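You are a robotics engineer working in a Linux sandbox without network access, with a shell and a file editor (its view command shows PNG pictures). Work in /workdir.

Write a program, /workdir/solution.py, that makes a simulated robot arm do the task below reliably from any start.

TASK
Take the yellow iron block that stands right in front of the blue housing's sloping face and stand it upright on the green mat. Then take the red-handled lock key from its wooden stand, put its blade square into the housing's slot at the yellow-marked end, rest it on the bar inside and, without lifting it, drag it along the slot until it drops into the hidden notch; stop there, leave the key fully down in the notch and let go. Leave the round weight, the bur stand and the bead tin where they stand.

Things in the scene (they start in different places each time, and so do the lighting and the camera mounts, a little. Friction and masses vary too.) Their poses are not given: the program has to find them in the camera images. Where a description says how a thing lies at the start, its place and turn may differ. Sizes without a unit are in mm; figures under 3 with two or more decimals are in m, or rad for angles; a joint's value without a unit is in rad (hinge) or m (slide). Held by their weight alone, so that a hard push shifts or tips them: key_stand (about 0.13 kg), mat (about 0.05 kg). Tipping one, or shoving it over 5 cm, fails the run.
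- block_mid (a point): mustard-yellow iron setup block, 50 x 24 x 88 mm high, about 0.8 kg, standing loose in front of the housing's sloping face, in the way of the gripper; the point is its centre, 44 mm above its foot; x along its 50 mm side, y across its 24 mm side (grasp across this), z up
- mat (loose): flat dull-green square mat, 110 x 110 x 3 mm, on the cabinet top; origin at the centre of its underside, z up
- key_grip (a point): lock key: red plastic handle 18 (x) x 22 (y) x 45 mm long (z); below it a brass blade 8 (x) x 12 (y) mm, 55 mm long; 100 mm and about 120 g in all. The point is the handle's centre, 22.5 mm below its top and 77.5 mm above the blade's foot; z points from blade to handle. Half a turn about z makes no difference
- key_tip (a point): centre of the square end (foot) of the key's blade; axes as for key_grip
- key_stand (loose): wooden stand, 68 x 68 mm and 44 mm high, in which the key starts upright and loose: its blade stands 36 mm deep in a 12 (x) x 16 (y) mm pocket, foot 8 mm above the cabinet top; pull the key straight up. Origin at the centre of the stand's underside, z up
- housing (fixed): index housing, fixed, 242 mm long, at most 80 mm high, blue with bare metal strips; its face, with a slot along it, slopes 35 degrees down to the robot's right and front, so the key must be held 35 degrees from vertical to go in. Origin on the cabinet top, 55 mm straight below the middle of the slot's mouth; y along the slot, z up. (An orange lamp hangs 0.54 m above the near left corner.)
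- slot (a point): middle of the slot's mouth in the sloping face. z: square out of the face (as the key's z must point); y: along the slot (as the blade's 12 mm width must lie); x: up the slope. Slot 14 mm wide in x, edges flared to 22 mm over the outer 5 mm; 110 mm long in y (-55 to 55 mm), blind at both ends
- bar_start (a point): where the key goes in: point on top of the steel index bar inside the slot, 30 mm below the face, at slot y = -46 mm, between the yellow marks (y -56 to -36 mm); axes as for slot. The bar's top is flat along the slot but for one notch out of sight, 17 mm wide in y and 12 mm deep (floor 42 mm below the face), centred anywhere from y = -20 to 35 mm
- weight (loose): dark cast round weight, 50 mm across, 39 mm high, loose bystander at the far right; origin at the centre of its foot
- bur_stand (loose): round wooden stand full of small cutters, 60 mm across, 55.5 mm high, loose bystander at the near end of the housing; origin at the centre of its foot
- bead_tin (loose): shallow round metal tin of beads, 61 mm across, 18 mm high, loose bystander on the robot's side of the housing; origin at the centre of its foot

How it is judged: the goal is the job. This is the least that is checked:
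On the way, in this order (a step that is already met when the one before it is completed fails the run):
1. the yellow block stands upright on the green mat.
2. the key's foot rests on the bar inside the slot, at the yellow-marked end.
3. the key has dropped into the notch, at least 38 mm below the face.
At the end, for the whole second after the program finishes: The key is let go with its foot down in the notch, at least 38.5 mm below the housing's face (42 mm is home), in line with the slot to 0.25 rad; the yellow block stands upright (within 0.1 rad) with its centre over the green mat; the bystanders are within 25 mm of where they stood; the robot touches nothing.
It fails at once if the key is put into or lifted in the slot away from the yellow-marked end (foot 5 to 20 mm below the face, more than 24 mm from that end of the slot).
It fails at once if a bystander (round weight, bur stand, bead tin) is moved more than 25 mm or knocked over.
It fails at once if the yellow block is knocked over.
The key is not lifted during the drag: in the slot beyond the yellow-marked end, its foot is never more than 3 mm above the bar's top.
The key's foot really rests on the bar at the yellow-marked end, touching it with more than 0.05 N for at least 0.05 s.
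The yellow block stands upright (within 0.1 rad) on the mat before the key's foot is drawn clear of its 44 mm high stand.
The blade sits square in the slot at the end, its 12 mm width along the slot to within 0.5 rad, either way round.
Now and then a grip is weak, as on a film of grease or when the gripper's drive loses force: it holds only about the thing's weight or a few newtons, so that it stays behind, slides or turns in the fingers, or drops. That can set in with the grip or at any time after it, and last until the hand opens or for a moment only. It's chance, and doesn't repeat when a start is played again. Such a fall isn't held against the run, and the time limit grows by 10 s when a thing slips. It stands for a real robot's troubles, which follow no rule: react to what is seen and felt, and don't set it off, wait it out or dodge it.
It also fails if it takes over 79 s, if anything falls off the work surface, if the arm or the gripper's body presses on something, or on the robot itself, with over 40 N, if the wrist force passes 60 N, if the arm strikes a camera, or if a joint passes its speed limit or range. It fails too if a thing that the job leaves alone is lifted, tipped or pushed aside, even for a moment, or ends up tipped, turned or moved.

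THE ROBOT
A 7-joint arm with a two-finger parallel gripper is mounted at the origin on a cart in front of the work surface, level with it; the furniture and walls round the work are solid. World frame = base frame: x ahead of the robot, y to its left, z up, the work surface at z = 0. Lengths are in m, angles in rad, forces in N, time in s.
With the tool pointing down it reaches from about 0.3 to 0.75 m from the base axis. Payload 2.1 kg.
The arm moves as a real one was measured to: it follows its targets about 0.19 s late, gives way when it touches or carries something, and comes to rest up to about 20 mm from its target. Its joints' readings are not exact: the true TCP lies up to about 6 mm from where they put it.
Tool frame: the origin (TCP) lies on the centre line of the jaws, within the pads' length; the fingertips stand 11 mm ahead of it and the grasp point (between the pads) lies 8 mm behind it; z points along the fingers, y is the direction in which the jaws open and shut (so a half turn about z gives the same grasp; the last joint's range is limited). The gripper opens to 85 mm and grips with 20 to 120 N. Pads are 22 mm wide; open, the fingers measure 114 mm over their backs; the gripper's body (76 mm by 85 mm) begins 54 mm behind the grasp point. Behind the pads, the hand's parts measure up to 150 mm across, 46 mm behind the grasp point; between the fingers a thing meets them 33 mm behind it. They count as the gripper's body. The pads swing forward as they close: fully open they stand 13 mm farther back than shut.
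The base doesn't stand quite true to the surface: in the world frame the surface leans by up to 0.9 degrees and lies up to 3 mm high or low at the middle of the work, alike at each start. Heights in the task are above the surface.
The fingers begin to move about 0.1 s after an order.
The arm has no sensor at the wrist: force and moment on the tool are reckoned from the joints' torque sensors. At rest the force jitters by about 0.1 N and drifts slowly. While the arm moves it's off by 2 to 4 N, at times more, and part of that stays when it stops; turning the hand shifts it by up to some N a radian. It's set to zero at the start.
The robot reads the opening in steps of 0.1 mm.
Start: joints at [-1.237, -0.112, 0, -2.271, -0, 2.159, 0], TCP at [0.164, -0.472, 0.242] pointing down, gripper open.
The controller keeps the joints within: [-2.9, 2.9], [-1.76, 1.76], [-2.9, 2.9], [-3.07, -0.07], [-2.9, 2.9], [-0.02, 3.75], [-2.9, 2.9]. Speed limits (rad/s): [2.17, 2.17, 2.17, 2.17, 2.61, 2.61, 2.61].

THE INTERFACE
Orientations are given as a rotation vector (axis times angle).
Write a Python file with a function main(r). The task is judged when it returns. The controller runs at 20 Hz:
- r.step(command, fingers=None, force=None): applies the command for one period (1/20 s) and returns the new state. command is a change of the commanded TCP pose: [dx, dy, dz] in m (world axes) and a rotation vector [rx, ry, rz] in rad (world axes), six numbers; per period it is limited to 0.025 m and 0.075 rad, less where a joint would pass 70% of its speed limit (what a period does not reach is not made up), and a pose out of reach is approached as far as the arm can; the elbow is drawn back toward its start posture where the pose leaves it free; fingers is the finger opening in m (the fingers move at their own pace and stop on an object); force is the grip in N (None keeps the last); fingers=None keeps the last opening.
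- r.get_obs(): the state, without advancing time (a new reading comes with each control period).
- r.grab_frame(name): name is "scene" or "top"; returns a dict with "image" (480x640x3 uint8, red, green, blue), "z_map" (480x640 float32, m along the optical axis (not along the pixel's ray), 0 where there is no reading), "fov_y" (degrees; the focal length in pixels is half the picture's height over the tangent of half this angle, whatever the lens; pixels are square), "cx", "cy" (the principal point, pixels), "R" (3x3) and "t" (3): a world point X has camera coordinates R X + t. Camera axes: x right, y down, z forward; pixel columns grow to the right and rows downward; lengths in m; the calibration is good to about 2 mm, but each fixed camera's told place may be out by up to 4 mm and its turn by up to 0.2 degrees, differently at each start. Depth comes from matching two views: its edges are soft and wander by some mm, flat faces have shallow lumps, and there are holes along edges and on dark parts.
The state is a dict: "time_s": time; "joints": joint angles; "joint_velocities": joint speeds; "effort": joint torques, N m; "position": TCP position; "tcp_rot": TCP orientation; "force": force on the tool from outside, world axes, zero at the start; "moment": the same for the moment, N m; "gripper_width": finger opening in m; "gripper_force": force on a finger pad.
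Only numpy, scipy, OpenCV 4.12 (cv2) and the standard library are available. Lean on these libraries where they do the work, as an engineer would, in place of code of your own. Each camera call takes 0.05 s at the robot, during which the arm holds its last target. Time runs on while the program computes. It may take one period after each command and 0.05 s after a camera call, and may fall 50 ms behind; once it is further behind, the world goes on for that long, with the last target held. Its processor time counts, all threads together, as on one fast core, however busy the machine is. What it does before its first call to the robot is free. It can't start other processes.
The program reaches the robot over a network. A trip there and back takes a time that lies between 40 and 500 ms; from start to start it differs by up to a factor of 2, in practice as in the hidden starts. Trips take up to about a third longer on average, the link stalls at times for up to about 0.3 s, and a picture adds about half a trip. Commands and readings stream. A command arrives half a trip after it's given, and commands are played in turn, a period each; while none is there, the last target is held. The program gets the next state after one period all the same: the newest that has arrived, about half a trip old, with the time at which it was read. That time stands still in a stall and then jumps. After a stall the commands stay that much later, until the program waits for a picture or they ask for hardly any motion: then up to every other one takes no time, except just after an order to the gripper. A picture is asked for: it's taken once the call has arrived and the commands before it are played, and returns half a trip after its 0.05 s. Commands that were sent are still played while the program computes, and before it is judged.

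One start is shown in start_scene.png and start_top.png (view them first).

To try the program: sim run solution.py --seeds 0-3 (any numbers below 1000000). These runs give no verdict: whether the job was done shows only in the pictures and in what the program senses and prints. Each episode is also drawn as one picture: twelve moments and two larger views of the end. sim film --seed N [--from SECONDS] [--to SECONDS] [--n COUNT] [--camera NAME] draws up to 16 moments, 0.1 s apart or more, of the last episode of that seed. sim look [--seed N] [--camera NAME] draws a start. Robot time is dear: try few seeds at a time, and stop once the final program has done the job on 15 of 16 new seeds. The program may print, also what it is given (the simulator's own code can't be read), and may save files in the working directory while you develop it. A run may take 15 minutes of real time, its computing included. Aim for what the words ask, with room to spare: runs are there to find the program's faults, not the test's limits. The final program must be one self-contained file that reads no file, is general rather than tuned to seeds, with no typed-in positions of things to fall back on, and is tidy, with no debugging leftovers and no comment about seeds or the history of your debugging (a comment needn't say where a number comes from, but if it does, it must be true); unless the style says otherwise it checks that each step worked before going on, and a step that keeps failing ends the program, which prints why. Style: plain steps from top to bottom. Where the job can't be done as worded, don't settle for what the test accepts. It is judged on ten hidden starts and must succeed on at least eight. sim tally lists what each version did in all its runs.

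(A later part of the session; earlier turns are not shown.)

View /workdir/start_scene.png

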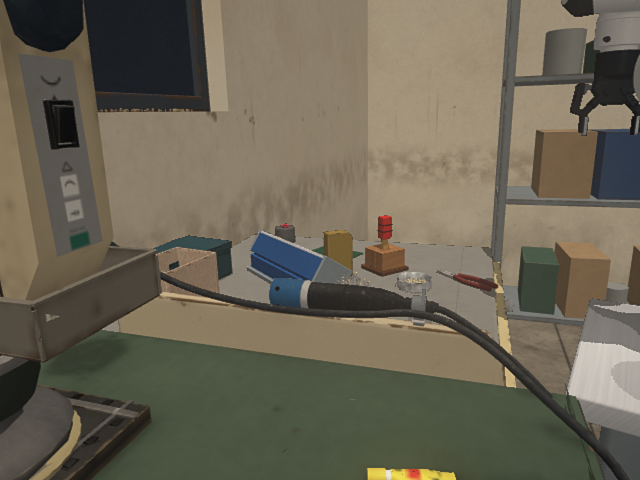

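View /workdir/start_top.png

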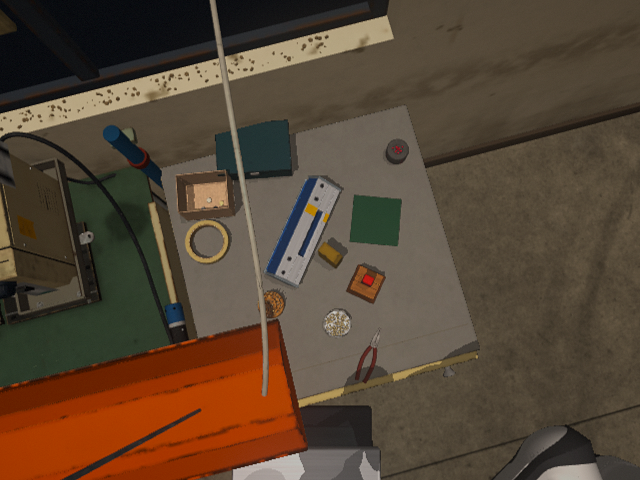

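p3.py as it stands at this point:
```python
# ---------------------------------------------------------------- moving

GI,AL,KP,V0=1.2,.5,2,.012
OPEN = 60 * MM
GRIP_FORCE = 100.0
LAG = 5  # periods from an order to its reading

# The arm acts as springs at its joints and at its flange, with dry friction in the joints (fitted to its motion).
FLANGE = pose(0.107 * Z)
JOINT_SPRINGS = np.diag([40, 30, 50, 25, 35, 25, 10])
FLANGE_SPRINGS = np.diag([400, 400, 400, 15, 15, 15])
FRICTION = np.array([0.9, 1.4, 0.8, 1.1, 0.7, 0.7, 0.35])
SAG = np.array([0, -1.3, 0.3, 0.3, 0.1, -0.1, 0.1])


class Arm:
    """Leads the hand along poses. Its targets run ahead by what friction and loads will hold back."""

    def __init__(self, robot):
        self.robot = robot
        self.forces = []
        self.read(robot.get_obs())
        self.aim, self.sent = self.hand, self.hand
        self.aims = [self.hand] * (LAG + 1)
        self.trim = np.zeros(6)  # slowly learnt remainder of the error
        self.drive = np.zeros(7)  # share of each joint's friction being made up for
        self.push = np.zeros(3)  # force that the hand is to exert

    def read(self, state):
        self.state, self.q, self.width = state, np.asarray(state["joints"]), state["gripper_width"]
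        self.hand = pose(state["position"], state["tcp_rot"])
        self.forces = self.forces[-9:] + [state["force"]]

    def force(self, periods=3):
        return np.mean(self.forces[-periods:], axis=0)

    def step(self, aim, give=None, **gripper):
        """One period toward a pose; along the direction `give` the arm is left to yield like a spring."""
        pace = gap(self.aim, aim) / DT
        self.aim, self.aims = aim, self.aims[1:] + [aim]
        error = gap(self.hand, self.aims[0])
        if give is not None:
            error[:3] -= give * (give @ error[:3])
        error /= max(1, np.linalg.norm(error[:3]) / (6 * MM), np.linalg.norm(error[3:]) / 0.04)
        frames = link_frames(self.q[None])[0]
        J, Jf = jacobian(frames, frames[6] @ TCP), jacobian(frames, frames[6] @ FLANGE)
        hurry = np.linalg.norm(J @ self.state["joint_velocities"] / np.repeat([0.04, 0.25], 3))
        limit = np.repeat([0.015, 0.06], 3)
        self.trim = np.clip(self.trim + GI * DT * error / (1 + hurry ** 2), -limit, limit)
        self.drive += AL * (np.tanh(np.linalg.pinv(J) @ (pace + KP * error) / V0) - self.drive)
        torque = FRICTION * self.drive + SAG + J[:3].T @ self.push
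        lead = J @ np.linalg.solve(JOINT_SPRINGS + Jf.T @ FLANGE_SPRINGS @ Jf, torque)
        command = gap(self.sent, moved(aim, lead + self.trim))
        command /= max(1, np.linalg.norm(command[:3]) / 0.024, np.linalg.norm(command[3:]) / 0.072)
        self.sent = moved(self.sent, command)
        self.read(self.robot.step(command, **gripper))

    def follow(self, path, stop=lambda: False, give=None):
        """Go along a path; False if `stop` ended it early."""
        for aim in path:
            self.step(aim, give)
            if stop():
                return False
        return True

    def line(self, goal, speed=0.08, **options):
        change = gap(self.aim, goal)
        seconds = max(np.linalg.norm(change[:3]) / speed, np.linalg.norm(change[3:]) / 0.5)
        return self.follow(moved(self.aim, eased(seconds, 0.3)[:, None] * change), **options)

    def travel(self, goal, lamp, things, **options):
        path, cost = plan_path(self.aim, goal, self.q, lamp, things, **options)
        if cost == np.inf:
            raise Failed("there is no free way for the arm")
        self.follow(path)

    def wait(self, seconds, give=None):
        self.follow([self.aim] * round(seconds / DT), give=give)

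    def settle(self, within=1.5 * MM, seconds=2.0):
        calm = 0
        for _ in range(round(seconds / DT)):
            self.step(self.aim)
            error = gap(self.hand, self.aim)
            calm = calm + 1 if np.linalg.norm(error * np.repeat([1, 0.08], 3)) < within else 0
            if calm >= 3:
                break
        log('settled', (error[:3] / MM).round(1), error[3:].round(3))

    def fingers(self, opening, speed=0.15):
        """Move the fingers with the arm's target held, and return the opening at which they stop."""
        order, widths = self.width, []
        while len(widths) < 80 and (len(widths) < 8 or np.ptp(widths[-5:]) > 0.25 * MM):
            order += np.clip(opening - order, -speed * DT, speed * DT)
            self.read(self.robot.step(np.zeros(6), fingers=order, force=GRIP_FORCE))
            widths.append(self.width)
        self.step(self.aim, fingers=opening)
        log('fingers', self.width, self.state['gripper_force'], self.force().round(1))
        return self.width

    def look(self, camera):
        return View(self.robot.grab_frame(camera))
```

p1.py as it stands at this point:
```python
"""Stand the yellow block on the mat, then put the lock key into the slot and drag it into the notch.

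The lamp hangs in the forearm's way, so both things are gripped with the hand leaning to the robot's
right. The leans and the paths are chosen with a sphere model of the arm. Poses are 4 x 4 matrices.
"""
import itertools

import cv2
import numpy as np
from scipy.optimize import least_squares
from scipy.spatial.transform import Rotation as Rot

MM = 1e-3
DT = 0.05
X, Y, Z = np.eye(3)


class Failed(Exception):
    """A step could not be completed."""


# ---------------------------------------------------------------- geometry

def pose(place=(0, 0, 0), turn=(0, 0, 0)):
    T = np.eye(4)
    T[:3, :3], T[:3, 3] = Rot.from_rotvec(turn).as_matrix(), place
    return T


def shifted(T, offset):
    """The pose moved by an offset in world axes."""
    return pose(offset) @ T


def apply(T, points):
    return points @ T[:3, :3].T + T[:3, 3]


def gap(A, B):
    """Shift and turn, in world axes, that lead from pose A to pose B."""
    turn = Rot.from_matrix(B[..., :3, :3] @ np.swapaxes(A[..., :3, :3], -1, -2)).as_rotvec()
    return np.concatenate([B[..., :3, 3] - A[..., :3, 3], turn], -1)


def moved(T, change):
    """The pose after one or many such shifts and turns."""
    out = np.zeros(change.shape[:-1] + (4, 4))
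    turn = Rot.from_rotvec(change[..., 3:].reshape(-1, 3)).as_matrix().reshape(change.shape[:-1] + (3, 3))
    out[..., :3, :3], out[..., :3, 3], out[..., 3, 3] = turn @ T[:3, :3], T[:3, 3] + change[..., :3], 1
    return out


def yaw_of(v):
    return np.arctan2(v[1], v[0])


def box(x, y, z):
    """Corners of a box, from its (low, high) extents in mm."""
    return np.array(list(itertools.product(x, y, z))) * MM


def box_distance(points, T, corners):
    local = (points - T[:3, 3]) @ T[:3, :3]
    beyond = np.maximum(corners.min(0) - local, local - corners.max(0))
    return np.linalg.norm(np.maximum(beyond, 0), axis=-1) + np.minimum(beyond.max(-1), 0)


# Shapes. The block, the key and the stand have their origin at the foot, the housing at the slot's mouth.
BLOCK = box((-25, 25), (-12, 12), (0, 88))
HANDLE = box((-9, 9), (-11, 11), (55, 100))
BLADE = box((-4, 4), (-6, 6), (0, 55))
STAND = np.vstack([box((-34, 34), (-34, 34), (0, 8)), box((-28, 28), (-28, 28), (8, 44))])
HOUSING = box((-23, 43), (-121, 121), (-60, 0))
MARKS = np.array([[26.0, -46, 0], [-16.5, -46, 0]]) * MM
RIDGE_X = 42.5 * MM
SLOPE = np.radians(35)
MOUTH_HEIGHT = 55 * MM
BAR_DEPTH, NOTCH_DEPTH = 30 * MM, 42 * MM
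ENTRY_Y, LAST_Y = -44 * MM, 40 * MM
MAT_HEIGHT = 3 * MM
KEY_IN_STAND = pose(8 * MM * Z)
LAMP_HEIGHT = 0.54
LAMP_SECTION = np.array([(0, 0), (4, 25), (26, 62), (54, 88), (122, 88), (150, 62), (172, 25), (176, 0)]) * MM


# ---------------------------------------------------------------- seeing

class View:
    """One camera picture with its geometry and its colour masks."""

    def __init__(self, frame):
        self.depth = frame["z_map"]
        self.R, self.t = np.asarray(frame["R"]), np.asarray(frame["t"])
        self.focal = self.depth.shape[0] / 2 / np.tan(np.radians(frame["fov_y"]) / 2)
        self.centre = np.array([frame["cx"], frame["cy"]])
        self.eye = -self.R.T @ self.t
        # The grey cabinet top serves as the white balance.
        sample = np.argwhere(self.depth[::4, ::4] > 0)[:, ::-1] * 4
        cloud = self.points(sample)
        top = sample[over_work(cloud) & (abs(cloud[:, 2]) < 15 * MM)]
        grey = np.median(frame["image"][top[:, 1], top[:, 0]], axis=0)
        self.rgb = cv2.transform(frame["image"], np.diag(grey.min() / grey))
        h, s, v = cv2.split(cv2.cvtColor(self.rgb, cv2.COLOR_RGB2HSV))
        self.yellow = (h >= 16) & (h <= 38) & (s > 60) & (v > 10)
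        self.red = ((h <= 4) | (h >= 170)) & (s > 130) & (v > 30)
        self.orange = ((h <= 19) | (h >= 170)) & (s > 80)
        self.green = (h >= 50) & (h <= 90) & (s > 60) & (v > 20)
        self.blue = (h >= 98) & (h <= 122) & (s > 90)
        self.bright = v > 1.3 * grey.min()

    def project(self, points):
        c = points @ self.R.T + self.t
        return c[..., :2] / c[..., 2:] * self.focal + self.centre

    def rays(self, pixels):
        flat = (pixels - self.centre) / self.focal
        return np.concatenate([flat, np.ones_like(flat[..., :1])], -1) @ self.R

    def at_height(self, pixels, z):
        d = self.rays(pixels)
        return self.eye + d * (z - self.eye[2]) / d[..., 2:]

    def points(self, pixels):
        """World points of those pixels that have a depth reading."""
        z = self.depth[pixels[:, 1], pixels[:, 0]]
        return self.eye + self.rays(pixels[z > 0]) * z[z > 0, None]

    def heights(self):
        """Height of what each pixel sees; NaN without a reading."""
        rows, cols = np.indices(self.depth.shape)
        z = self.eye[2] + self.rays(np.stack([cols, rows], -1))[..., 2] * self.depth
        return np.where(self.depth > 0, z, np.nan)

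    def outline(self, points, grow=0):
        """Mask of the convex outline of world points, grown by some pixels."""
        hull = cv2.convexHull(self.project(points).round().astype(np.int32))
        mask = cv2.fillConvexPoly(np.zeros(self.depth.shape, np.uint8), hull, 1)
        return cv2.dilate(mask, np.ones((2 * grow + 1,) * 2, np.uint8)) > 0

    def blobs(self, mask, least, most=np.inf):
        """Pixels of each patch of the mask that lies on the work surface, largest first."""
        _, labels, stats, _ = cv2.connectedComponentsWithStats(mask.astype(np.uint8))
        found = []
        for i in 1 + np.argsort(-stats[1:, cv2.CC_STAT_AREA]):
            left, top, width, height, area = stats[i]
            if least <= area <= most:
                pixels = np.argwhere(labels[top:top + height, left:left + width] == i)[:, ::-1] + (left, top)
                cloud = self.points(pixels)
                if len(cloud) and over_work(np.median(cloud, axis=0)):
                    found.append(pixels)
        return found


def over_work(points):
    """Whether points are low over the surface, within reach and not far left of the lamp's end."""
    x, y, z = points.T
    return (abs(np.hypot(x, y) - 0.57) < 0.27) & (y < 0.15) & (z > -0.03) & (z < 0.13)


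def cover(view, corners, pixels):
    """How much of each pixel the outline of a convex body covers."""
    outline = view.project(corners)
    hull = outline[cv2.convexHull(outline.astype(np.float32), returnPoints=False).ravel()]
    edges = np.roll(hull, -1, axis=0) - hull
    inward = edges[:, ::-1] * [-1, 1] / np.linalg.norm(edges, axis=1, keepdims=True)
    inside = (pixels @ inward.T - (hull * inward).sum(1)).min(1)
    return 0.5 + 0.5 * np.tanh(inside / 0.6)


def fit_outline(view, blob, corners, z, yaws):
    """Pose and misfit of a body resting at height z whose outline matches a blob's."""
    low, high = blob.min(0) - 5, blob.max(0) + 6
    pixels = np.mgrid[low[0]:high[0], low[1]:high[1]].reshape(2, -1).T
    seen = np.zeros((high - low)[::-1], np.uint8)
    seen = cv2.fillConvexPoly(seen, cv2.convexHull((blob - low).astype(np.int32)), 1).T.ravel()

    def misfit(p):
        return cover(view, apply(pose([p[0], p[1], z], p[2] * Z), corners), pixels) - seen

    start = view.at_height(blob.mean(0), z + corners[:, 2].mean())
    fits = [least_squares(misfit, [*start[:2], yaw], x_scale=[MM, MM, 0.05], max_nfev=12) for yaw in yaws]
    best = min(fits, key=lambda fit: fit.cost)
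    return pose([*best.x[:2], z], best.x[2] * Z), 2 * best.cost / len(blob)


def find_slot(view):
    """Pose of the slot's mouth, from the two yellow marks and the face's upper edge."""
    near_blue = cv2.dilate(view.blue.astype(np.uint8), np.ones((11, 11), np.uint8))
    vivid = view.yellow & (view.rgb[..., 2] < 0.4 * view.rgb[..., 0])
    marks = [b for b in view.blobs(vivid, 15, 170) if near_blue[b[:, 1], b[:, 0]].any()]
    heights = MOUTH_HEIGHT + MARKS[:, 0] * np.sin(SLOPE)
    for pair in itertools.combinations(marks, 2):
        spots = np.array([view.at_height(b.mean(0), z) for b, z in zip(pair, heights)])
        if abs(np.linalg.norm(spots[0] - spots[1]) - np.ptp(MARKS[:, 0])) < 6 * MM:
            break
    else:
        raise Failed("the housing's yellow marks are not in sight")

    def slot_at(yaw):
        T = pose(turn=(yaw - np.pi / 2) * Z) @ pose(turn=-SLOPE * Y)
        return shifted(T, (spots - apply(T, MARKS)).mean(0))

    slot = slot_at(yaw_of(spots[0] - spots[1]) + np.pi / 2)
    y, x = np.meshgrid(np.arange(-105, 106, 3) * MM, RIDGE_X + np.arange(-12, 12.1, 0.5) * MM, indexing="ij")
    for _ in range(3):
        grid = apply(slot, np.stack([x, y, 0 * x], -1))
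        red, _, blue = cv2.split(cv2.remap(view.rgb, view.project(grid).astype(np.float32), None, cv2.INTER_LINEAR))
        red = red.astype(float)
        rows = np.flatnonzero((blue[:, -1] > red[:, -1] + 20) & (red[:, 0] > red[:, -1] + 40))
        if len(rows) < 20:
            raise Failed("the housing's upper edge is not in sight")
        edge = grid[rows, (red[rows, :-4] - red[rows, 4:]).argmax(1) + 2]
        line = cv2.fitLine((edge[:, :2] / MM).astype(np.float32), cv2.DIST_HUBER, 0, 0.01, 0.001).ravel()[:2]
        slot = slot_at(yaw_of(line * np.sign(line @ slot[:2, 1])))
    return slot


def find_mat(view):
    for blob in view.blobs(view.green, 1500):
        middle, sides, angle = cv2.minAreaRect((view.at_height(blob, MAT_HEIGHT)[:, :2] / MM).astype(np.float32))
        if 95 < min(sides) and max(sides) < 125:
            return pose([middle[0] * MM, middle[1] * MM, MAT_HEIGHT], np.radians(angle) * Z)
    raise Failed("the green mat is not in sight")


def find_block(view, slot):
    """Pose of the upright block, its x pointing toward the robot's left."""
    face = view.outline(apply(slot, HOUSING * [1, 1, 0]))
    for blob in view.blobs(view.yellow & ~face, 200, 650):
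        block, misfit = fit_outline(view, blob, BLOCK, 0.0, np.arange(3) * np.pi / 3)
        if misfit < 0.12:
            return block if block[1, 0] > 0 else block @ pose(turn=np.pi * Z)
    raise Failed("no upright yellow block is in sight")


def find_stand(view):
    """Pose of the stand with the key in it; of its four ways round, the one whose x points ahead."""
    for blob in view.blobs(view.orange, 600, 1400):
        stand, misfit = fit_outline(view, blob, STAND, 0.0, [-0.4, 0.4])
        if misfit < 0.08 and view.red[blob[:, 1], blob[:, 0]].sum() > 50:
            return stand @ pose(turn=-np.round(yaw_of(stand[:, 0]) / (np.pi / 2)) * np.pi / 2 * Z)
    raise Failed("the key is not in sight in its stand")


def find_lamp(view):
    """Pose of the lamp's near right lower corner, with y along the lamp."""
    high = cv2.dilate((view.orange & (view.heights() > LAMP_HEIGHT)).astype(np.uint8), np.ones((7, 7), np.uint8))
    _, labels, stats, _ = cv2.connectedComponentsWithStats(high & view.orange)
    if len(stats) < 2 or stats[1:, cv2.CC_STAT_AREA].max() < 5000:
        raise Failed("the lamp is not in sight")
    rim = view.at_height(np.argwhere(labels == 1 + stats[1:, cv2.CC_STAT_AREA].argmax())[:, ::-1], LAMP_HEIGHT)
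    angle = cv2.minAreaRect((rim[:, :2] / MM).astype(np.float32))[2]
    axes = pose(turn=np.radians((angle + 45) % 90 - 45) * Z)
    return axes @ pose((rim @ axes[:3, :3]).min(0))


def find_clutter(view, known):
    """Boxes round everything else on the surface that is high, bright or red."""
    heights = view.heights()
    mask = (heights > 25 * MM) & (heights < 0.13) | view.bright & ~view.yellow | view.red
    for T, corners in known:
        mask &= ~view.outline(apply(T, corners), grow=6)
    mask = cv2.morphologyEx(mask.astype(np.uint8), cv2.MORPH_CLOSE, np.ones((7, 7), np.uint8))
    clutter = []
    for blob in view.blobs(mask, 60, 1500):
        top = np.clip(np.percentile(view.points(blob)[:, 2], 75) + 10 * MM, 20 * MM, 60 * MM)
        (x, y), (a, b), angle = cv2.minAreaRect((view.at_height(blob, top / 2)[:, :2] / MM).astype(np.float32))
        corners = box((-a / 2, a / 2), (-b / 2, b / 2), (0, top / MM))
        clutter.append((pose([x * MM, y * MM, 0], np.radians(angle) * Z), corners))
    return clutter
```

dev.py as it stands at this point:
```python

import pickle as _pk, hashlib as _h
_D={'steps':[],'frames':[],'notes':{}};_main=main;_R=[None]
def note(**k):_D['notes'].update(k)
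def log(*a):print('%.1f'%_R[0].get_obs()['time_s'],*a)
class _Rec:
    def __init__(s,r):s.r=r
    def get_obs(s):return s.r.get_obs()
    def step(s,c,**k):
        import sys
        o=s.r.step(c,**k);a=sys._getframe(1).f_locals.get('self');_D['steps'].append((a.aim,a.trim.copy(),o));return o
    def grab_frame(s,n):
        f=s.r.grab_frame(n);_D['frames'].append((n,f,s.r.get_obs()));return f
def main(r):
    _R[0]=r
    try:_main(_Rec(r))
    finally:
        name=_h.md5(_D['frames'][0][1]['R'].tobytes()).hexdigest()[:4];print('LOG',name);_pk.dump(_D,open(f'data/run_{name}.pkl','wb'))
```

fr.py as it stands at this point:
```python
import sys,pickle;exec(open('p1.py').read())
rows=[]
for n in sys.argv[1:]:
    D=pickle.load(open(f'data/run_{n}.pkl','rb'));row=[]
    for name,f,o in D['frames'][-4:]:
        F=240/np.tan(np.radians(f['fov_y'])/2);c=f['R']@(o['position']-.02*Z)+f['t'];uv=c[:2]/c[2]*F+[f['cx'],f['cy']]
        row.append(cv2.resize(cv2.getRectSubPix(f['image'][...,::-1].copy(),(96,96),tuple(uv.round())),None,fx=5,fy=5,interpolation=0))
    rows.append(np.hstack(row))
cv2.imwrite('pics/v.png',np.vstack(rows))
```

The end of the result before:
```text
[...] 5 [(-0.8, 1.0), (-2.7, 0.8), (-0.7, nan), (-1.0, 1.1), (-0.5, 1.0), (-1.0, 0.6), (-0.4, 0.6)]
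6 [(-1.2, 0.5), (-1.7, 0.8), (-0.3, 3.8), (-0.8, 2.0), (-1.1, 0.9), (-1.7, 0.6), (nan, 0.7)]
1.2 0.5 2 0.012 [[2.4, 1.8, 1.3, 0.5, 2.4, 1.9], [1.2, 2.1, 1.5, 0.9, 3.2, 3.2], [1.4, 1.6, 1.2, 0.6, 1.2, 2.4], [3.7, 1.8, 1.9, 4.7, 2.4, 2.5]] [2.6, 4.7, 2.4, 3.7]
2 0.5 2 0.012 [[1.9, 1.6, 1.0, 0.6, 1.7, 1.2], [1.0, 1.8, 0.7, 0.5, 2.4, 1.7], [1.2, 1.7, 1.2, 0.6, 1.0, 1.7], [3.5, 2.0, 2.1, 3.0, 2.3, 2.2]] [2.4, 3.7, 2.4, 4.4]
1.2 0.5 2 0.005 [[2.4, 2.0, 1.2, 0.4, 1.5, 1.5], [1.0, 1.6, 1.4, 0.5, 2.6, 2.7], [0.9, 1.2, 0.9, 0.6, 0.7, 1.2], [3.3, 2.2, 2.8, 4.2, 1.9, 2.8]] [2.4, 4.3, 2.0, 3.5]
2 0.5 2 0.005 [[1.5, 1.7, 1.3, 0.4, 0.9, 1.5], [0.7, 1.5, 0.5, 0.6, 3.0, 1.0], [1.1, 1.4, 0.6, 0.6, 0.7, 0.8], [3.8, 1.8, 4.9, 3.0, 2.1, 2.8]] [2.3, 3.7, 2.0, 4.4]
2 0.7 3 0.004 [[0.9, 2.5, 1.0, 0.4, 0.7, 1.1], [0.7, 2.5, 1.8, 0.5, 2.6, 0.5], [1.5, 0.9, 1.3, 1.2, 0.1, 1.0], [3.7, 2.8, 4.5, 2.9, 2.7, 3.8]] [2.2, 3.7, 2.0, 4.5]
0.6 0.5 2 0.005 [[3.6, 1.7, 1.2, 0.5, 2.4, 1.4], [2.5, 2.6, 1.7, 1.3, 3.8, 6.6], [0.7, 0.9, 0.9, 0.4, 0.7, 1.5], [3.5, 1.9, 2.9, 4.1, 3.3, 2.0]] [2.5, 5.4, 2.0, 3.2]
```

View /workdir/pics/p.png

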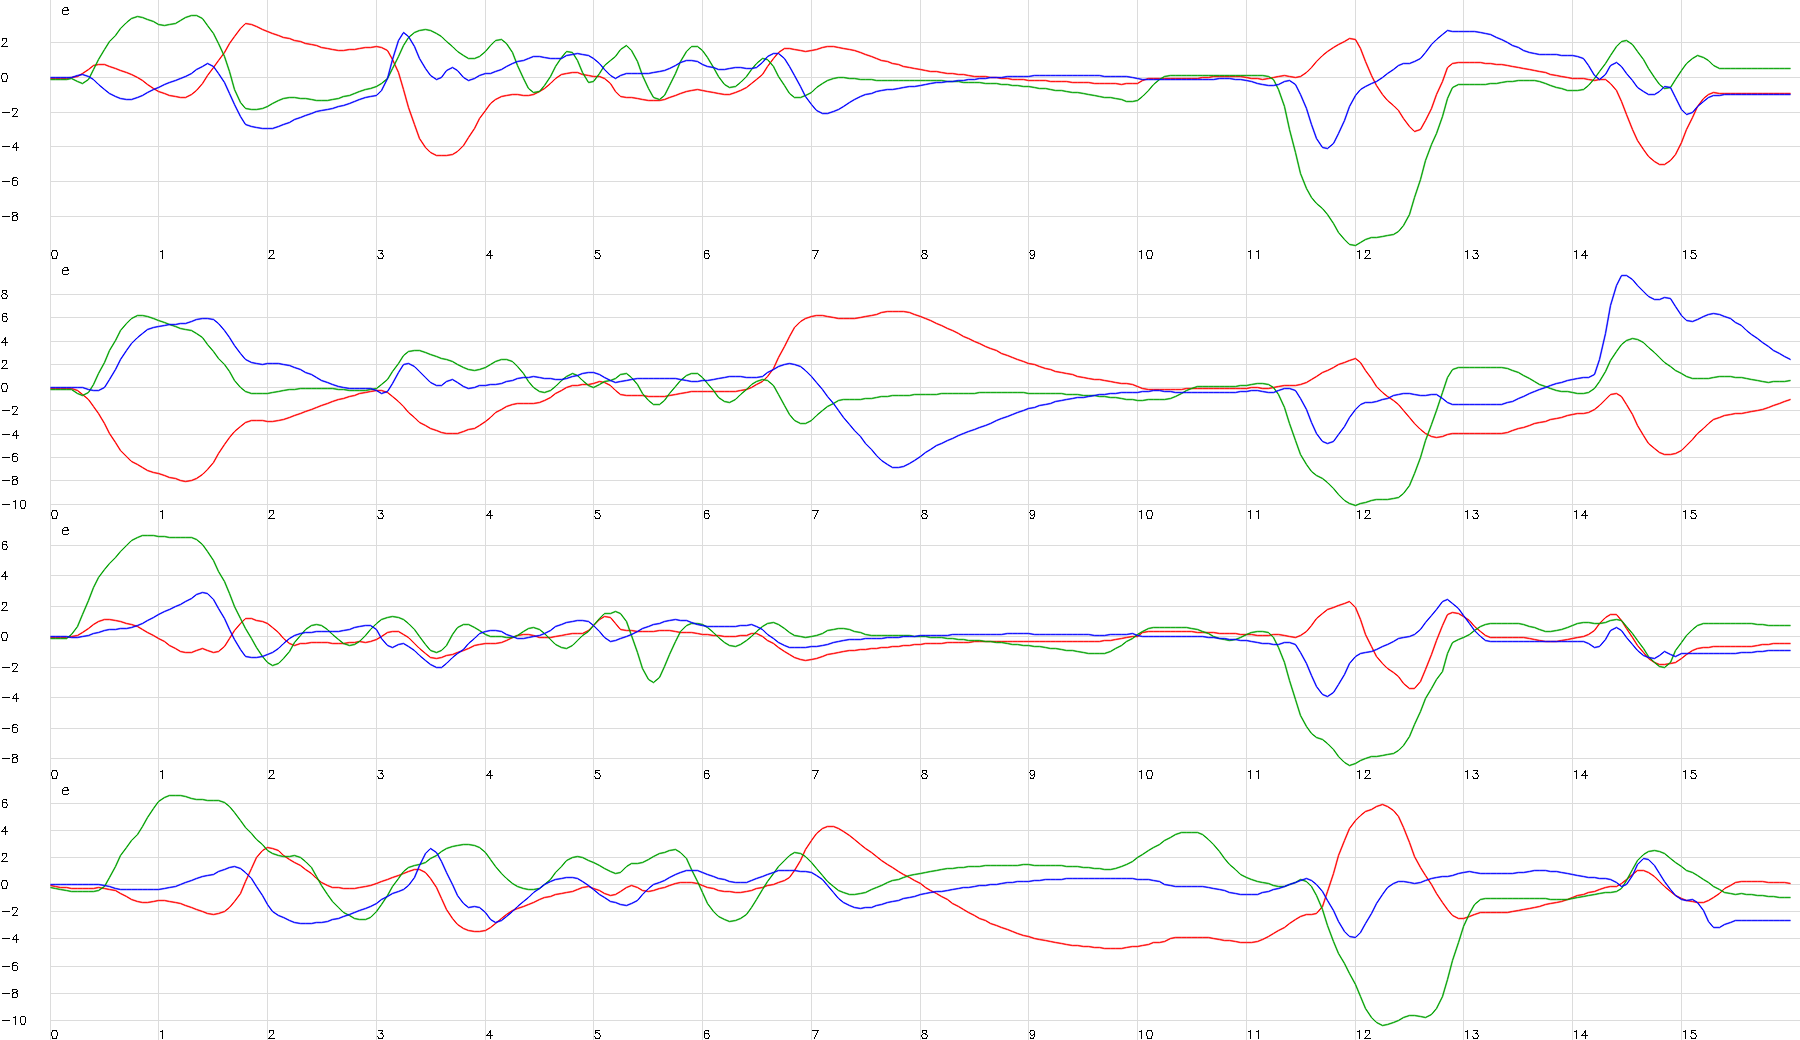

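```bash
cd /workdir; python - <<'E'
s=open('p3.py').read()
s=s.replace("GI,AL,KP,V0=1.2,.5,2,.012\n","").replace("GI * DT","1.6 * DT").replace("AL * (","0.5 * (").replace("KP * error) / V0","2 * error) / 0.008")
s=s.replace("[0.9, 1.4, 0.8, 1.1, 0.7, 0.7, 0.35]","[0.6, 1.25, 0.5, 1.05, 0.75, 0.75, 0.42]").replace("[0, -1.3, 0.3, 0.3, 0.1, -0.1, 0.1]","[0, -1.25, 0.2, 0.3, 0.1, -0.2, 0.08]")
s=s.replace('''            order += np.clip(opening - order, -speed * DT, speed * DT)
''','''            order += np.clip(opening - order, -speed * DT, speed * DT)
''')
s=s.replace('''    def look(self, camera):
        return View(self.robot.grab_frame(camera))
''','''    def exert(self, push, seconds=0.3, give=None):
        """Change over smoothly to exerting a force."""
        for self.push in np.linspace(self.push, push, round(seconds / DT) + 1)[1:]:
            self.step(self.aim, give)

    def look(self, camera, offset=(0, 0, 0)):
        view = View(self.robot.grab_frame(camera), offset)
        self.read(self.robot.get_obs())
        return view
''')
open('p3.py','w').write(s)
s=open('p1.py').read()
s=s.replace('''colour masks."""

    def __init__(self, frame):''','''colour masks; `offset` corrects the camera's told place."""

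    def __init__(self, frame, offset=(0, 0, 0)):''')
s=s.replace('''        self.R, self.t = np.asarray(frame["R"]), np.asarray(frame["t"])
''','''        self.R = np.asarray(frame["R"])
        self.t = frame["t"] - self.R @ offset
''')
s=s.replace("        self.red = (","        self.brass = (h >= 12) & (h <= 32) & (s > 85) & (v > 30)\n        self.red = (")
s=s.replace("def cover(view, corners, pixels):","def cover(view, corners, pixels, blur=0.6):").replace("inside / 0.6","inside / blur")
s+='''def window(view, points, grow):
    """The pixels in and around the outline of world points."""
    return np.argwhere(view.outline(points, grow))[:, ::-1]


def camera_offset(view, key):
    """The correction to a camera's place that makes it see the key's handle at the given pose."""
    handle = apply(key, HANDLE)
    pixels = window(view, handle, 12)
    seen = view.red[pixels[:, 1], pixels[:, 0]]
    if seen.sum() < 80:
        raise Failed("the scene camera does not see the key")
    shift = np.zeros(2)
    for blur in (3, 0.6):
        shift = least_squares(lambda p: cover(view, handle + p @ view.R[:2], pixels, blur) - seen, shift, x_scale=MM).x
    return -shift @ view.R[:2]


def locate_key(views, expected, things):
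    """The key's pose near an expected one, or None. It may have slid, or turned about its y.

    The fingers hide part of the handle, so a pixel that is not red counts for little. The blade is
    not looked for where other things are, since they may hide it or be of its colour.
    """
    parts = []
    for view in views:
        pixels = window(view, apply(expected, HANDLE), 16)
        seen = view.red[pixels[:, 1], pixels[:, 0]]
        parts.append((view, HANDLE, pixels, seen, np.where(seen, 1, 0.25)))
        pixels = window(view, apply(expected, box((-45, 25), (-6, 6), (-15, 55))), 6)
        unclear = np.any([view.outline(apply(*thing), 2) for thing in things], axis=0)
        pixels = pixels[~unclear[pixels[:, 1], pixels[:, 0]]]
        seen = view.brass[pixels[:, 1], pixels[:, 0]]
        parts.append((view, BLADE, pixels, seen, np.where(seen, 1, 0.6)))
    if sum(seen.sum() for _, _, _, seen, _ in parts[::2]) < 40:
        return None

    def key_at(p):
        return expected @ pose(p[:3] + 0.08 * Z, [p[3], p[4], 0]) @ pose(-0.08 * Z)

    def misfit(p, blur):
        T = key_at(p)
        return np.concatenate([weight * (cover(view, apply(T, shape), pixels, blur) - seen)
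                               for view, shape, pixels, seen, weight in parts] + [p * [40, 40, 40, 30, 1]])

    def refine(p, blur):
        return least_squares(misfit, p, x_scale=[MM, MM, MM, 0.02, 0.02], args=(blur,), max_nfev=10)

    fit = min((refine(refine([0, 0, 0, 0, turn], 2.5).x, 0.6) for turn in (0, 0.4)), key=lambda f: f.cost)
    key = key_at(fit.x)
    explained = np.concatenate([cover(view, apply(key, shape), pixels[seen]) for view, shape, pixels, seen, _ in parts[::2]])
    log('key fit', (fit.x[:3] / MM).round(1), fit.x[3:].round(3), [int(p[3].sum()) for p in parts], explained.mean().round(2))
    note(fits=(views, key))
    return key if explained.mean() > 0.6 else None


'''
s=s.replace("import itertools\n","import itertools\nfrom types import SimpleNamespace\n")
open('p1.py','w').write(s)
E
cat > p4.py <<'E'
# ---------------------------------------------------------------- the job

TRIES = 3
BLOCK_WEIGHT = 8.0
PRESS = 8.0  # N along the key, to keep its foot on the bar


def survey(arm):
    """Find everything, with the arm at its start pose."""
    top = arm.look("top")
    scene = SimpleNamespace(home=arm.hand, lamp=find_lamp(top), slot=find_slot(top), mat=find_mat(top), stand=find_stand(top))
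    scene.block, scene.key = find_block(top, scene.slot), scene.stand @ KEY_IN_STAND
    scene.clutter = find_clutter(top, [(scene.slot, HOUSING), (scene.stand, STAND), (scene.key, HANDLE), (scene.block, BLOCK)])
    scene.offset = camera_offset(arm.look("scene"), scene.key)
    log('offset', (scene.offset / MM).round(1))
    note(slot=scene.slot)
    return scene


def things_in(scene, block=True, key=True):
    return (scene.clutter + [(scene.slot, HOUSING), (scene.stand, STAND)]
            + [(scene.block, BLOCK)] * block + [(scene.key, HANDLE)] * key)


def look_from_home(arm, scene):
    """Take the empty hand out of the top camera's sight, and look."""
    arm.travel(scene.home, scene.lamp, things_in(scene))
    arm.wait(0.3)
    return arm.look("top")


def grasp(arm, scene, hand, height, width):
    """Come down on a thing and close the fingers; True if they stop at its width."""
    arm.travel(shifted(hand, height * Z), scene.lamp, things_in(scene))
    arm.settle(5 * MM, 1.0)
    arm.line(hand)
    return arm.settle() < 6 * MM and abs(arm.fingers(0, speed=0.06) - width) < 2.5 * MM


def carry_block(arm, scene):
    """One try at setting the block on the mat. It ends with the hand open above the block."""
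    around = things_in(scene, block=False)
    later = plan_key(scene.key, scene.slot, arm.q, scene.lamp, things_in(scene, False, False) + [(scene.mat, BLOCK)])[2]
    block, grip, place = plan_block(scene.block, scene.mat, arm.q, scene.lamp, around, later)
    held = grasp(arm, scene, block @ grip, BLOCK_APPROACH, 24 * MM)
    if held:
        # The lowest carry that has room: a block that slips out then lands on its foot.
        plans = [(plan_path(shifted(block, h * Z) @ grip, shifted(place, h * Z) @ grip, arm.q, scene.lamp, around,
                            (BLOCK_SPHERES, np.linalg.inv(grip)), (0,), 0.12), h) for h in (0.016, 0.03, 0.05, 0.075)]
        (path, cost), _ = min(plans, key=lambda plan: plan[0][1] + 20 * plan[1])
        if cost == np.inf:
            raise Failed("there is no free way for the block")
        empty = arm.force(5)[2]
        arm.exert(BLOCK_WEIGHT * Z, 0.2)
        arm.line(path[0], 0.06)
        arm.settle(4 * MM, 0.8)
        loaded = arm.force(5)[2]
        log('weight', empty - loaded)
        held = empty - loaded > 0.65 * BLOCK_WEIGHT and arm.follow(path, stop=lambda: arm.force()[2] > loaded + 5)
    if held:
        arm.settle(4 * MM, 0.8)
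        loaded = arm.force(5)[2]

        def landed():
            return arm.force(2)[2] > loaded + 3.5

        if arm.line(shifted(place, 9 * MM * Z) @ grip, 0.05, stop=landed):
            held = not arm.line(shifted(place, -25 * MM * Z) @ grip, 0.02, stop=landed, give=Z)
        arm.aim = shifted(arm.aim, (arm.hand - arm.aim)[2, 3] * Z)
    arm.exert(np.zeros(3), 0.4, give=Z)
    log('placed', held, gap(place @ grip, arm.hand).round(3))
    arm.fingers(OPEN)
    below = arm.aim @ np.linalg.inv(grip)
    scene.block = pose(below[:3, 3] * [1, 1, 0] + MAT_HEIGHT * Z, yaw_of(below[:, 0]) * Z)
    arm.line(shifted(arm.aim, BLOCK_APPROACH * Z), 0.1)
    return held


def move_block(arm, scene):
    for _ in range(TRIES):
        if carry_block(arm, scene):
            view = arm.look("scene", scene.offset)
            upper_half = view.outline(apply(scene.block, box((-18, 18), (-8, 8), (45, 80))))
            log('block seen', view.brass[upper_half].mean())
            if view.brass[upper_half].mean() > 0.5:
                return
        scene.block = find_block(look_from_home(arm, scene), scene.slot)
        if abs((np.linalg.inv(scene.mat) @ scene.block)[:2, 3]).max() < 28 * MM:
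            return
        print("the block is not on the mat yet")
    raise Failed("the block could not be set on the mat")


def see_key(arm, scene, expected):
    views = [arm.look("scene", scene.offset), arm.look("top")]
    return locate_key(views, expected, things_in(scene, key=False)[len(scene.clutter):])


def take_key(arm, scene):
    """Draw the key from its stand. Returns the hand's pose in the key's frame."""
    for _ in range(TRIES):
        _, grip, hands = plan_key(scene.key, scene.slot, arm.q, scene.lamp, things_in(scene, key=False))
        note(grip=grip)
        if grasp(arm, scene, hands[0], KEY_LIFT, 21.5 * MM):
            arm.line(hands[1], 0.07)
            arm.wait(0.3)
            expected = arm.hand @ np.linalg.inv(grip)
            key = see_key(arm, scene, expected) if arm.width > 15 * MM else None
            slid = KEY_LIFT if key is None else (expected - key)[2, 3]
            if slid < 12 * MM:
                return grip
            if key is not None:
                arm.line(shifted(hands[0], slid * Z), 0.04)
        print("the key did not come along")
        arm.fingers(OPEN)
        arm.line(hands[1])
        scene.stand = find_stand(look_from_home(arm, scene))
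        scene.key = scene.stand @ KEY_IN_STAND
    raise Failed("the key could not be drawn from its stand")


def in_slot(scene, key):
    """The key's foot in the slot's frame."""
    return apply(np.linalg.inv(scene.slot), key[:3, 3])


def insert_key(arm, scene, grip):
    """Rest the key's foot on the bar at the yellow marks. Returns the grip as the cameras measure it."""
    out = scene.slot[:3, 2]
    hover = scene.slot @ pose([0, ENTRY_Y, HOVER])
    arm.travel(hover @ pose(10 * MM * Z) @ grip, scene.lamp, things_in(scene, key=False), load=(KEY_SPHERES, np.linalg.inv(grip)))
    for _ in range(TRIES + 1):
        arm.settle(3 * MM, 1.2)
        key = see_key(arm, scene, arm.hand @ np.linalg.inv(grip)) if arm.width > 15 * MM else None
        if key is None:
            raise Failed("the key fell from the fingers")
        grip = np.linalg.inv(key) @ arm.hand
        note(grip=grip)
        arm.line(hover @ grip, 0.04)
        arm.settle()
        free = arm.force(6)
        arm.line(scene.slot @ pose([0, ENTRY_Y, -BAR_DEPTH - 18 * MM]) @ grip, 0.03, give=out,
                 stop=lambda: (arm.force() - free) @ out > 4.5)
        foot = in_slot(scene, arm.hand @ np.linalg.inv(grip))
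        log('touch', (foot / MM).round(1), ((arm.force() - free) @ scene.slot[:3, :3]).round(1))
        if foot[2] < -BAR_DEPTH + 8 * MM:
            return grip
        print("the key did not go into the slot")
        arm.line(hover @ pose(10 * MM * Z) @ grip, 0.05)
    raise Failed("the key could not be put into the slot")


def drag_key(arm, scene, grip):
    """Drag the key along the bar, pressing on it, until it is seen to be down in the notch."""
    out, trim, goal = scene.slot[:3, 2], arm.trim.copy(), LAST_Y + 4 * MM

    def foot():
        return in_slot(scene, arm.hand @ np.linalg.inv(grip))

    def rest(seconds):
        """Stay where the foot is and press."""
        arm.aim, arm.trim = shifted(arm.aim, scene.slot[:3, :3] @ (foot() - in_slot(scene, arm.aim @ np.linalg.inv(grip)))), trim.copy()
        arm.aims = [arm.aim] * (LAG + 1)
        arm.exert(-PRESS * out, 0.2, give=out)
        arm.wait(seconds, give=out)

    rest(0.4)
    for _ in range(TRIES + 1):
        start = foot()
        log('bar', (start / MM).round(1))
        if arm.line(shifted(arm.aim, (goal - start[1]) * scene.slot[:3, 1]), 0.02, give=out, stop=lambda: foot()[2] < start[2] - 4 * MM):
            goal = ENTRY_Y + LAST_Y - goal
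        log('drop', (foot() / MM).round(1))
        rest(0.6)
        key = see_key(arm, scene, arm.hand @ np.linalg.inv(grip))
        if key is None:
            raise Failed("the key is no longer in sight")
        log('seat', (foot() / MM).round(1), (in_slot(scene, key) / MM).round(1))
        if foot()[2] < start[2] - 9 * MM and in_slot(scene, key)[2] < -NOTCH_DEPTH + 5.5 * MM:
            return key
        print("the key is not in the notch yet")
    raise Failed("the notch was not found")


def let_go(arm, scene, key):
    arm.aim = shifted(arm.aim, (arm.hand - arm.aim)[:3, 3])
    arm.aims = [arm.aim] * (LAG + 1)
    arm.exert(-2 * scene.slot[:3, 2], 0.4, give=scene.slot[:3, 2])
    arm.fingers(45 * MM, speed=0.06)
    arm.push = np.zeros(3)
    arm.line(shifted(arm.aim, 0.02 * Z - 0.045 * arm.aim[:3, 2]))
    arm.wait(0.3)
    key = see_key(arm, scene, key)
    log('final', (in_slot(scene, key) / MM).round(1), gap(scene.slot, key)[3:].round(2))
    if key is None or in_slot(scene, key)[2] > -NOTCH_DEPTH + 5.5 * MM:
        raise Failed("the key did not stay down in the notch")


def main(r):
    arm = Arm(r)
    try:
        scene = survey(arm)
        arm.step(arm.aim, fingers=OPEN)
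        move_block(arm, scene)
        grip = take_key(arm, scene)
        grip = insert_key(arm, scene, grip)
        key = drag_key(arm, scene, grip)
        let_go(arm, scene, key)
        print("done: the block stands on the mat and the key is down in the notch")
    except Failed as why:
        print("stopped:", why)
E
python - <<'E'
s=open('/workdir/p3.py').read()
s=s.replace("""        log('settled', (error[:3] / MM).round(1), error[3:].round(3))
""","""        log('settled', (error[:3] / MM).round(1), error[3:].round(3))
        return np.linalg.norm(error[:3])
""")
open('/workdir/p3.py','w').write(s)
s=open('/workdir/dev.py').read()
s=s.replace("def note(**k):_D['notes'].update(k)","""def note(**k):
    if 'fits' in k:_D.setdefault('fits',[]).append([(v.rgb,[v.project(apply(k['fits'][1],c)) for c in(HANDLE,BLADE)]) for v in k['fits'][0]])
    else:_D['notes'].update(k)""")
open('/workdir/dev.py','w').write(s)
E
cat > fr.py <<'E'
import sys,pickle,cv2,numpy as np
rows=[]
for n in sys.argv[1:]:
    D=pickle.load(open(f'data/run_{n}.pkl','rb'));row=[]
    for fit in D.get('fits',[])[-6:]:
      col=[]
      for rgb,outs in fit:
        c=np.vstack(outs).mean(0).round();im=cv2.resize(cv2.getRectSubPix(rgb[...,::-1].copy(),(79,79),tuple(c)),None,fx=4,fy=4,interpolation=0)
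        for o in outs:cv2.polylines(im,[cv2.convexHull(((o-c+39.5)*4).astype(np.int32))],True,(0,255,0))
        col.append(im)
      row.append(np.vstack(col))
    row+=[np.zeros((632,316,3),np.uint8)]*(6-len(row));rows.append(np.hstack(row))
cv2.imwrite('pics/v.png',np.vstack(rows))
E
cat p1.py p2.py p3.py p4.py dev.py > try.py; sim run try.py --seeds 0-1
```

```text
seed 0: ran (42.57 s, 1.29 s of it while the program computed)
  peaks (forces smoothed over 0.04 s; joint_speed as a share of its limit): {'wrist_N': 11.35, 'joint_speed': 0.56}
  printed:
    0.4 offset [6.3 3.4 1.6]
    0.5 key 45 1 2 [28. 55. 33. 34. 20. 10.]
    0.5 block 80 1 2 21.0
    0.6 place 45.0 41.0
    0.7 path [0. 0. 0.] 79 27 2.1
    3.6 settled [-1.6 -3.3  2.3] [ 0.005 -0.007 -0.005]
    6.0 settled [ 0.5 -0.4 -1. ] [-0.001  0.001  0.   ]
    7.0 fingers 0.023430000000000003 97.00709223747253 [ 0.6 -7.   5.5]
    7.0 path [0.05 0.   0.  ] 13 -22 2.1
    7.1 path [0.05 0.   0.  ] 11 -8 2.1
    7.1 path [0.05 0.   0.  ] 19 11 2.1
    7.1 path [0.05 0.   0.  ] 24 21 2.1
    8.8 settled [ 1.4 -0.4 -3.1] [ 0.006  0.002 -0.003]
    8.8 weight 8.6412505261256
    11.9 settled [-2.   1.4  0.3] [-0.012  0.012 -0.001]
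    14.0 placed True [ 0.001 -0.     0.002  0.001  0.002  0.   ]
    14.8 fingers 0.060066 0.0 [ 1.6 -5.4  5.4]
    15.6 block seen 0.9970674486803519
    15.7 key 45 1 2 [28. 55. 33. 34. 20. 10.]
    15.7 path [0.   0.   0.04] 25 28 1.5
    18.5 settled [ 2.3  1.7 -1.7] [-0.008 -0.006  0.011]
    21.1 settled [ 0.  -1.3 -0.4] [ 0.001 -0.001 -0.   ]
    22.3 fingers 0.020732 97.06726670265198 [ 2.3 -8.8  4.7]
    24.1 key fit [ 0.7 -2.5  0.1] [-0.003 -0.015] [55, 123, 106, 0] 0.98
    24.1 path [0. 0. 0.] 15 16 1.1
    26.2 settled [-0.4  2.   0.2] [ 0.002  0.002 -0.   ]
    26.7 key fit [ 2.4 -2.8  1. ] [-0.004  0.02 ] [116, 181, 176, 11] 0.98
    29.2 settled [-1.   1.8 -1.3] [0.004 0.003 0.001]
    31.4 touch [ -0.7 -45.  -31.3] [-1.2  0.5  4.7]
    32.0 bar [  0.3 -47.8 -31.4]
    36.8 drop [ -1.5  32.8 -34.8]
    38.4 key fit [ 0.8 -0.6 -1.6] [-0.    -0.016] [147, 7, 166, 0] 0.98
    38.4 seat [ -3.2  32.1 -43.1] [ -0.6  31.6 -43.1]
    39.6 fingers 0.045014000000000005 0.0 [ 1.3 -5.6  6.4]
    41.2 key fit [-8.3 -0.2 -0.7] [ 0.006 -0.131] [351, 9, 193, 0] 0.99
    41.2 final [  1.6  31.8 -43.1] [ 0.12 -0.07  0.01]
    done: the block stands on the mat and the key is down in the notch
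    LOG 3007
seed 1: ran (36.34 s, 1.34 s of it while the program computed)
  peaks (forces smoothed over 0.04 s; joint_speed as a share of its limit): {'wrist_N': 8.48, 'joint_speed': 0.42}
  printed:
    0.4 offset [-1.7 -2.   2.7]
    0.5 key 45 3 2 [28. 28. 76. 34. 22. 21.]
    0.5 block 45 1 2 35.0
    0.5 place 0.0 49.0
    0.6 path [0. 0. 0.] 79 17 2.1
    3.7 settled [-0.6  1.4  3.3] [ 0.006 -0.001 -0.003]
    5.1 settled [0.7 0.6 1. ] [-0.005 -0.003  0.002]
    6.1 fingers 0.023430000000000003 97.77134299278259 [-3.7 -1.9 -4. ]
    6.1 path [ 0.   -0.07  0.  ] 12 29 2.5
    6.2 path [ 0.   -0.07  0.  ] 10 29 2.5
    6.2 path [ 0.05 -0.03  0.  ] 19 23 2.4
    6.2 path [ 0.   -0.03  0.  ] 29 29 2.3
    7.2 settled [-1.8 -0.2 -0.4] [ 0.001  0.003 -0.001]
    7.2 weight 8.267635620260355
    10.4 settled [ 1.6 -0.9 -2.9] [-0.006 -0.002 -0.003]
    11.9 placed True [-0.    -0.     0.002 -0.001 -0.002  0.   ]
    12.6 fingers 0.060066 0.0 [-2.2 -1.9 -2.8]
    13.4 block seen 1.0
    13.4 key 45 3 2 [28. 28. 76. 34. 22. 21.]
    13.5 path [0.   0.   0.04] 23 27 1.1
    15.8 settled [-2.2  1.   2.7] [-0.009  0.005  0.015]
    17.6 settled [-0.   0.4  1.2] [-0.003 -0.     0.005]
    18.7 fingers 0.020874 97.32593894004822 [ 3.   3.1 -3.8]
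    20.4 key fit [ 3.1 -4.1  0.9] [0.012 0.047] [155, 174, 0, 0] 0.98
    20.4 path [-0.05  0.    0.04] 16 33 1.1
    22.6 settled [ 0.6  1.3 -1.4] [-0.014  0.     0.006]
    23.1 key fit [-4.3  8.   0.3] [ 0.006 -0.003] [108, 163, 184, 56] 0.99
    25.6 settled [0.1 1.3 1.1] [0.004 0.    0.002]
    27.5 touch [ -0.  -44.5 -29.3] [-0.3  0.7  5.7]
    28.1 bar [ -0.1 -44.2 -29.6]
    30.8 drop [ -0.3   6.3 -36.3]
    32.0 key fit [-1.2 -0.7 -0.6] [-0.007  0.052] [132, 0, 168, 0] 0.97
    32.0 seat [ -0.2   6.2 -41.6] [ -5.6   5.  -42.1]
    33.3 fingers 0.045014000000000005 0.0 [-2.5 -0.7 -6.4]
    35.0 key fit [-8.4 -0.4 -1.5] [-0.001 -0.152] [255, 0, 208, 0] 0.98
    35.0 final [ -2.    4.5 -42.8] [ 0.1  -0.03 -0.01]
    done: the block stands on the mat and the key is down in the notch
    LOG 0dd7
seed 0 drawn, picture: /workdir/pics/film_26_0.png
seed 1 drawn, picture: /workdir/pics/film_26_1.png
2 run
```

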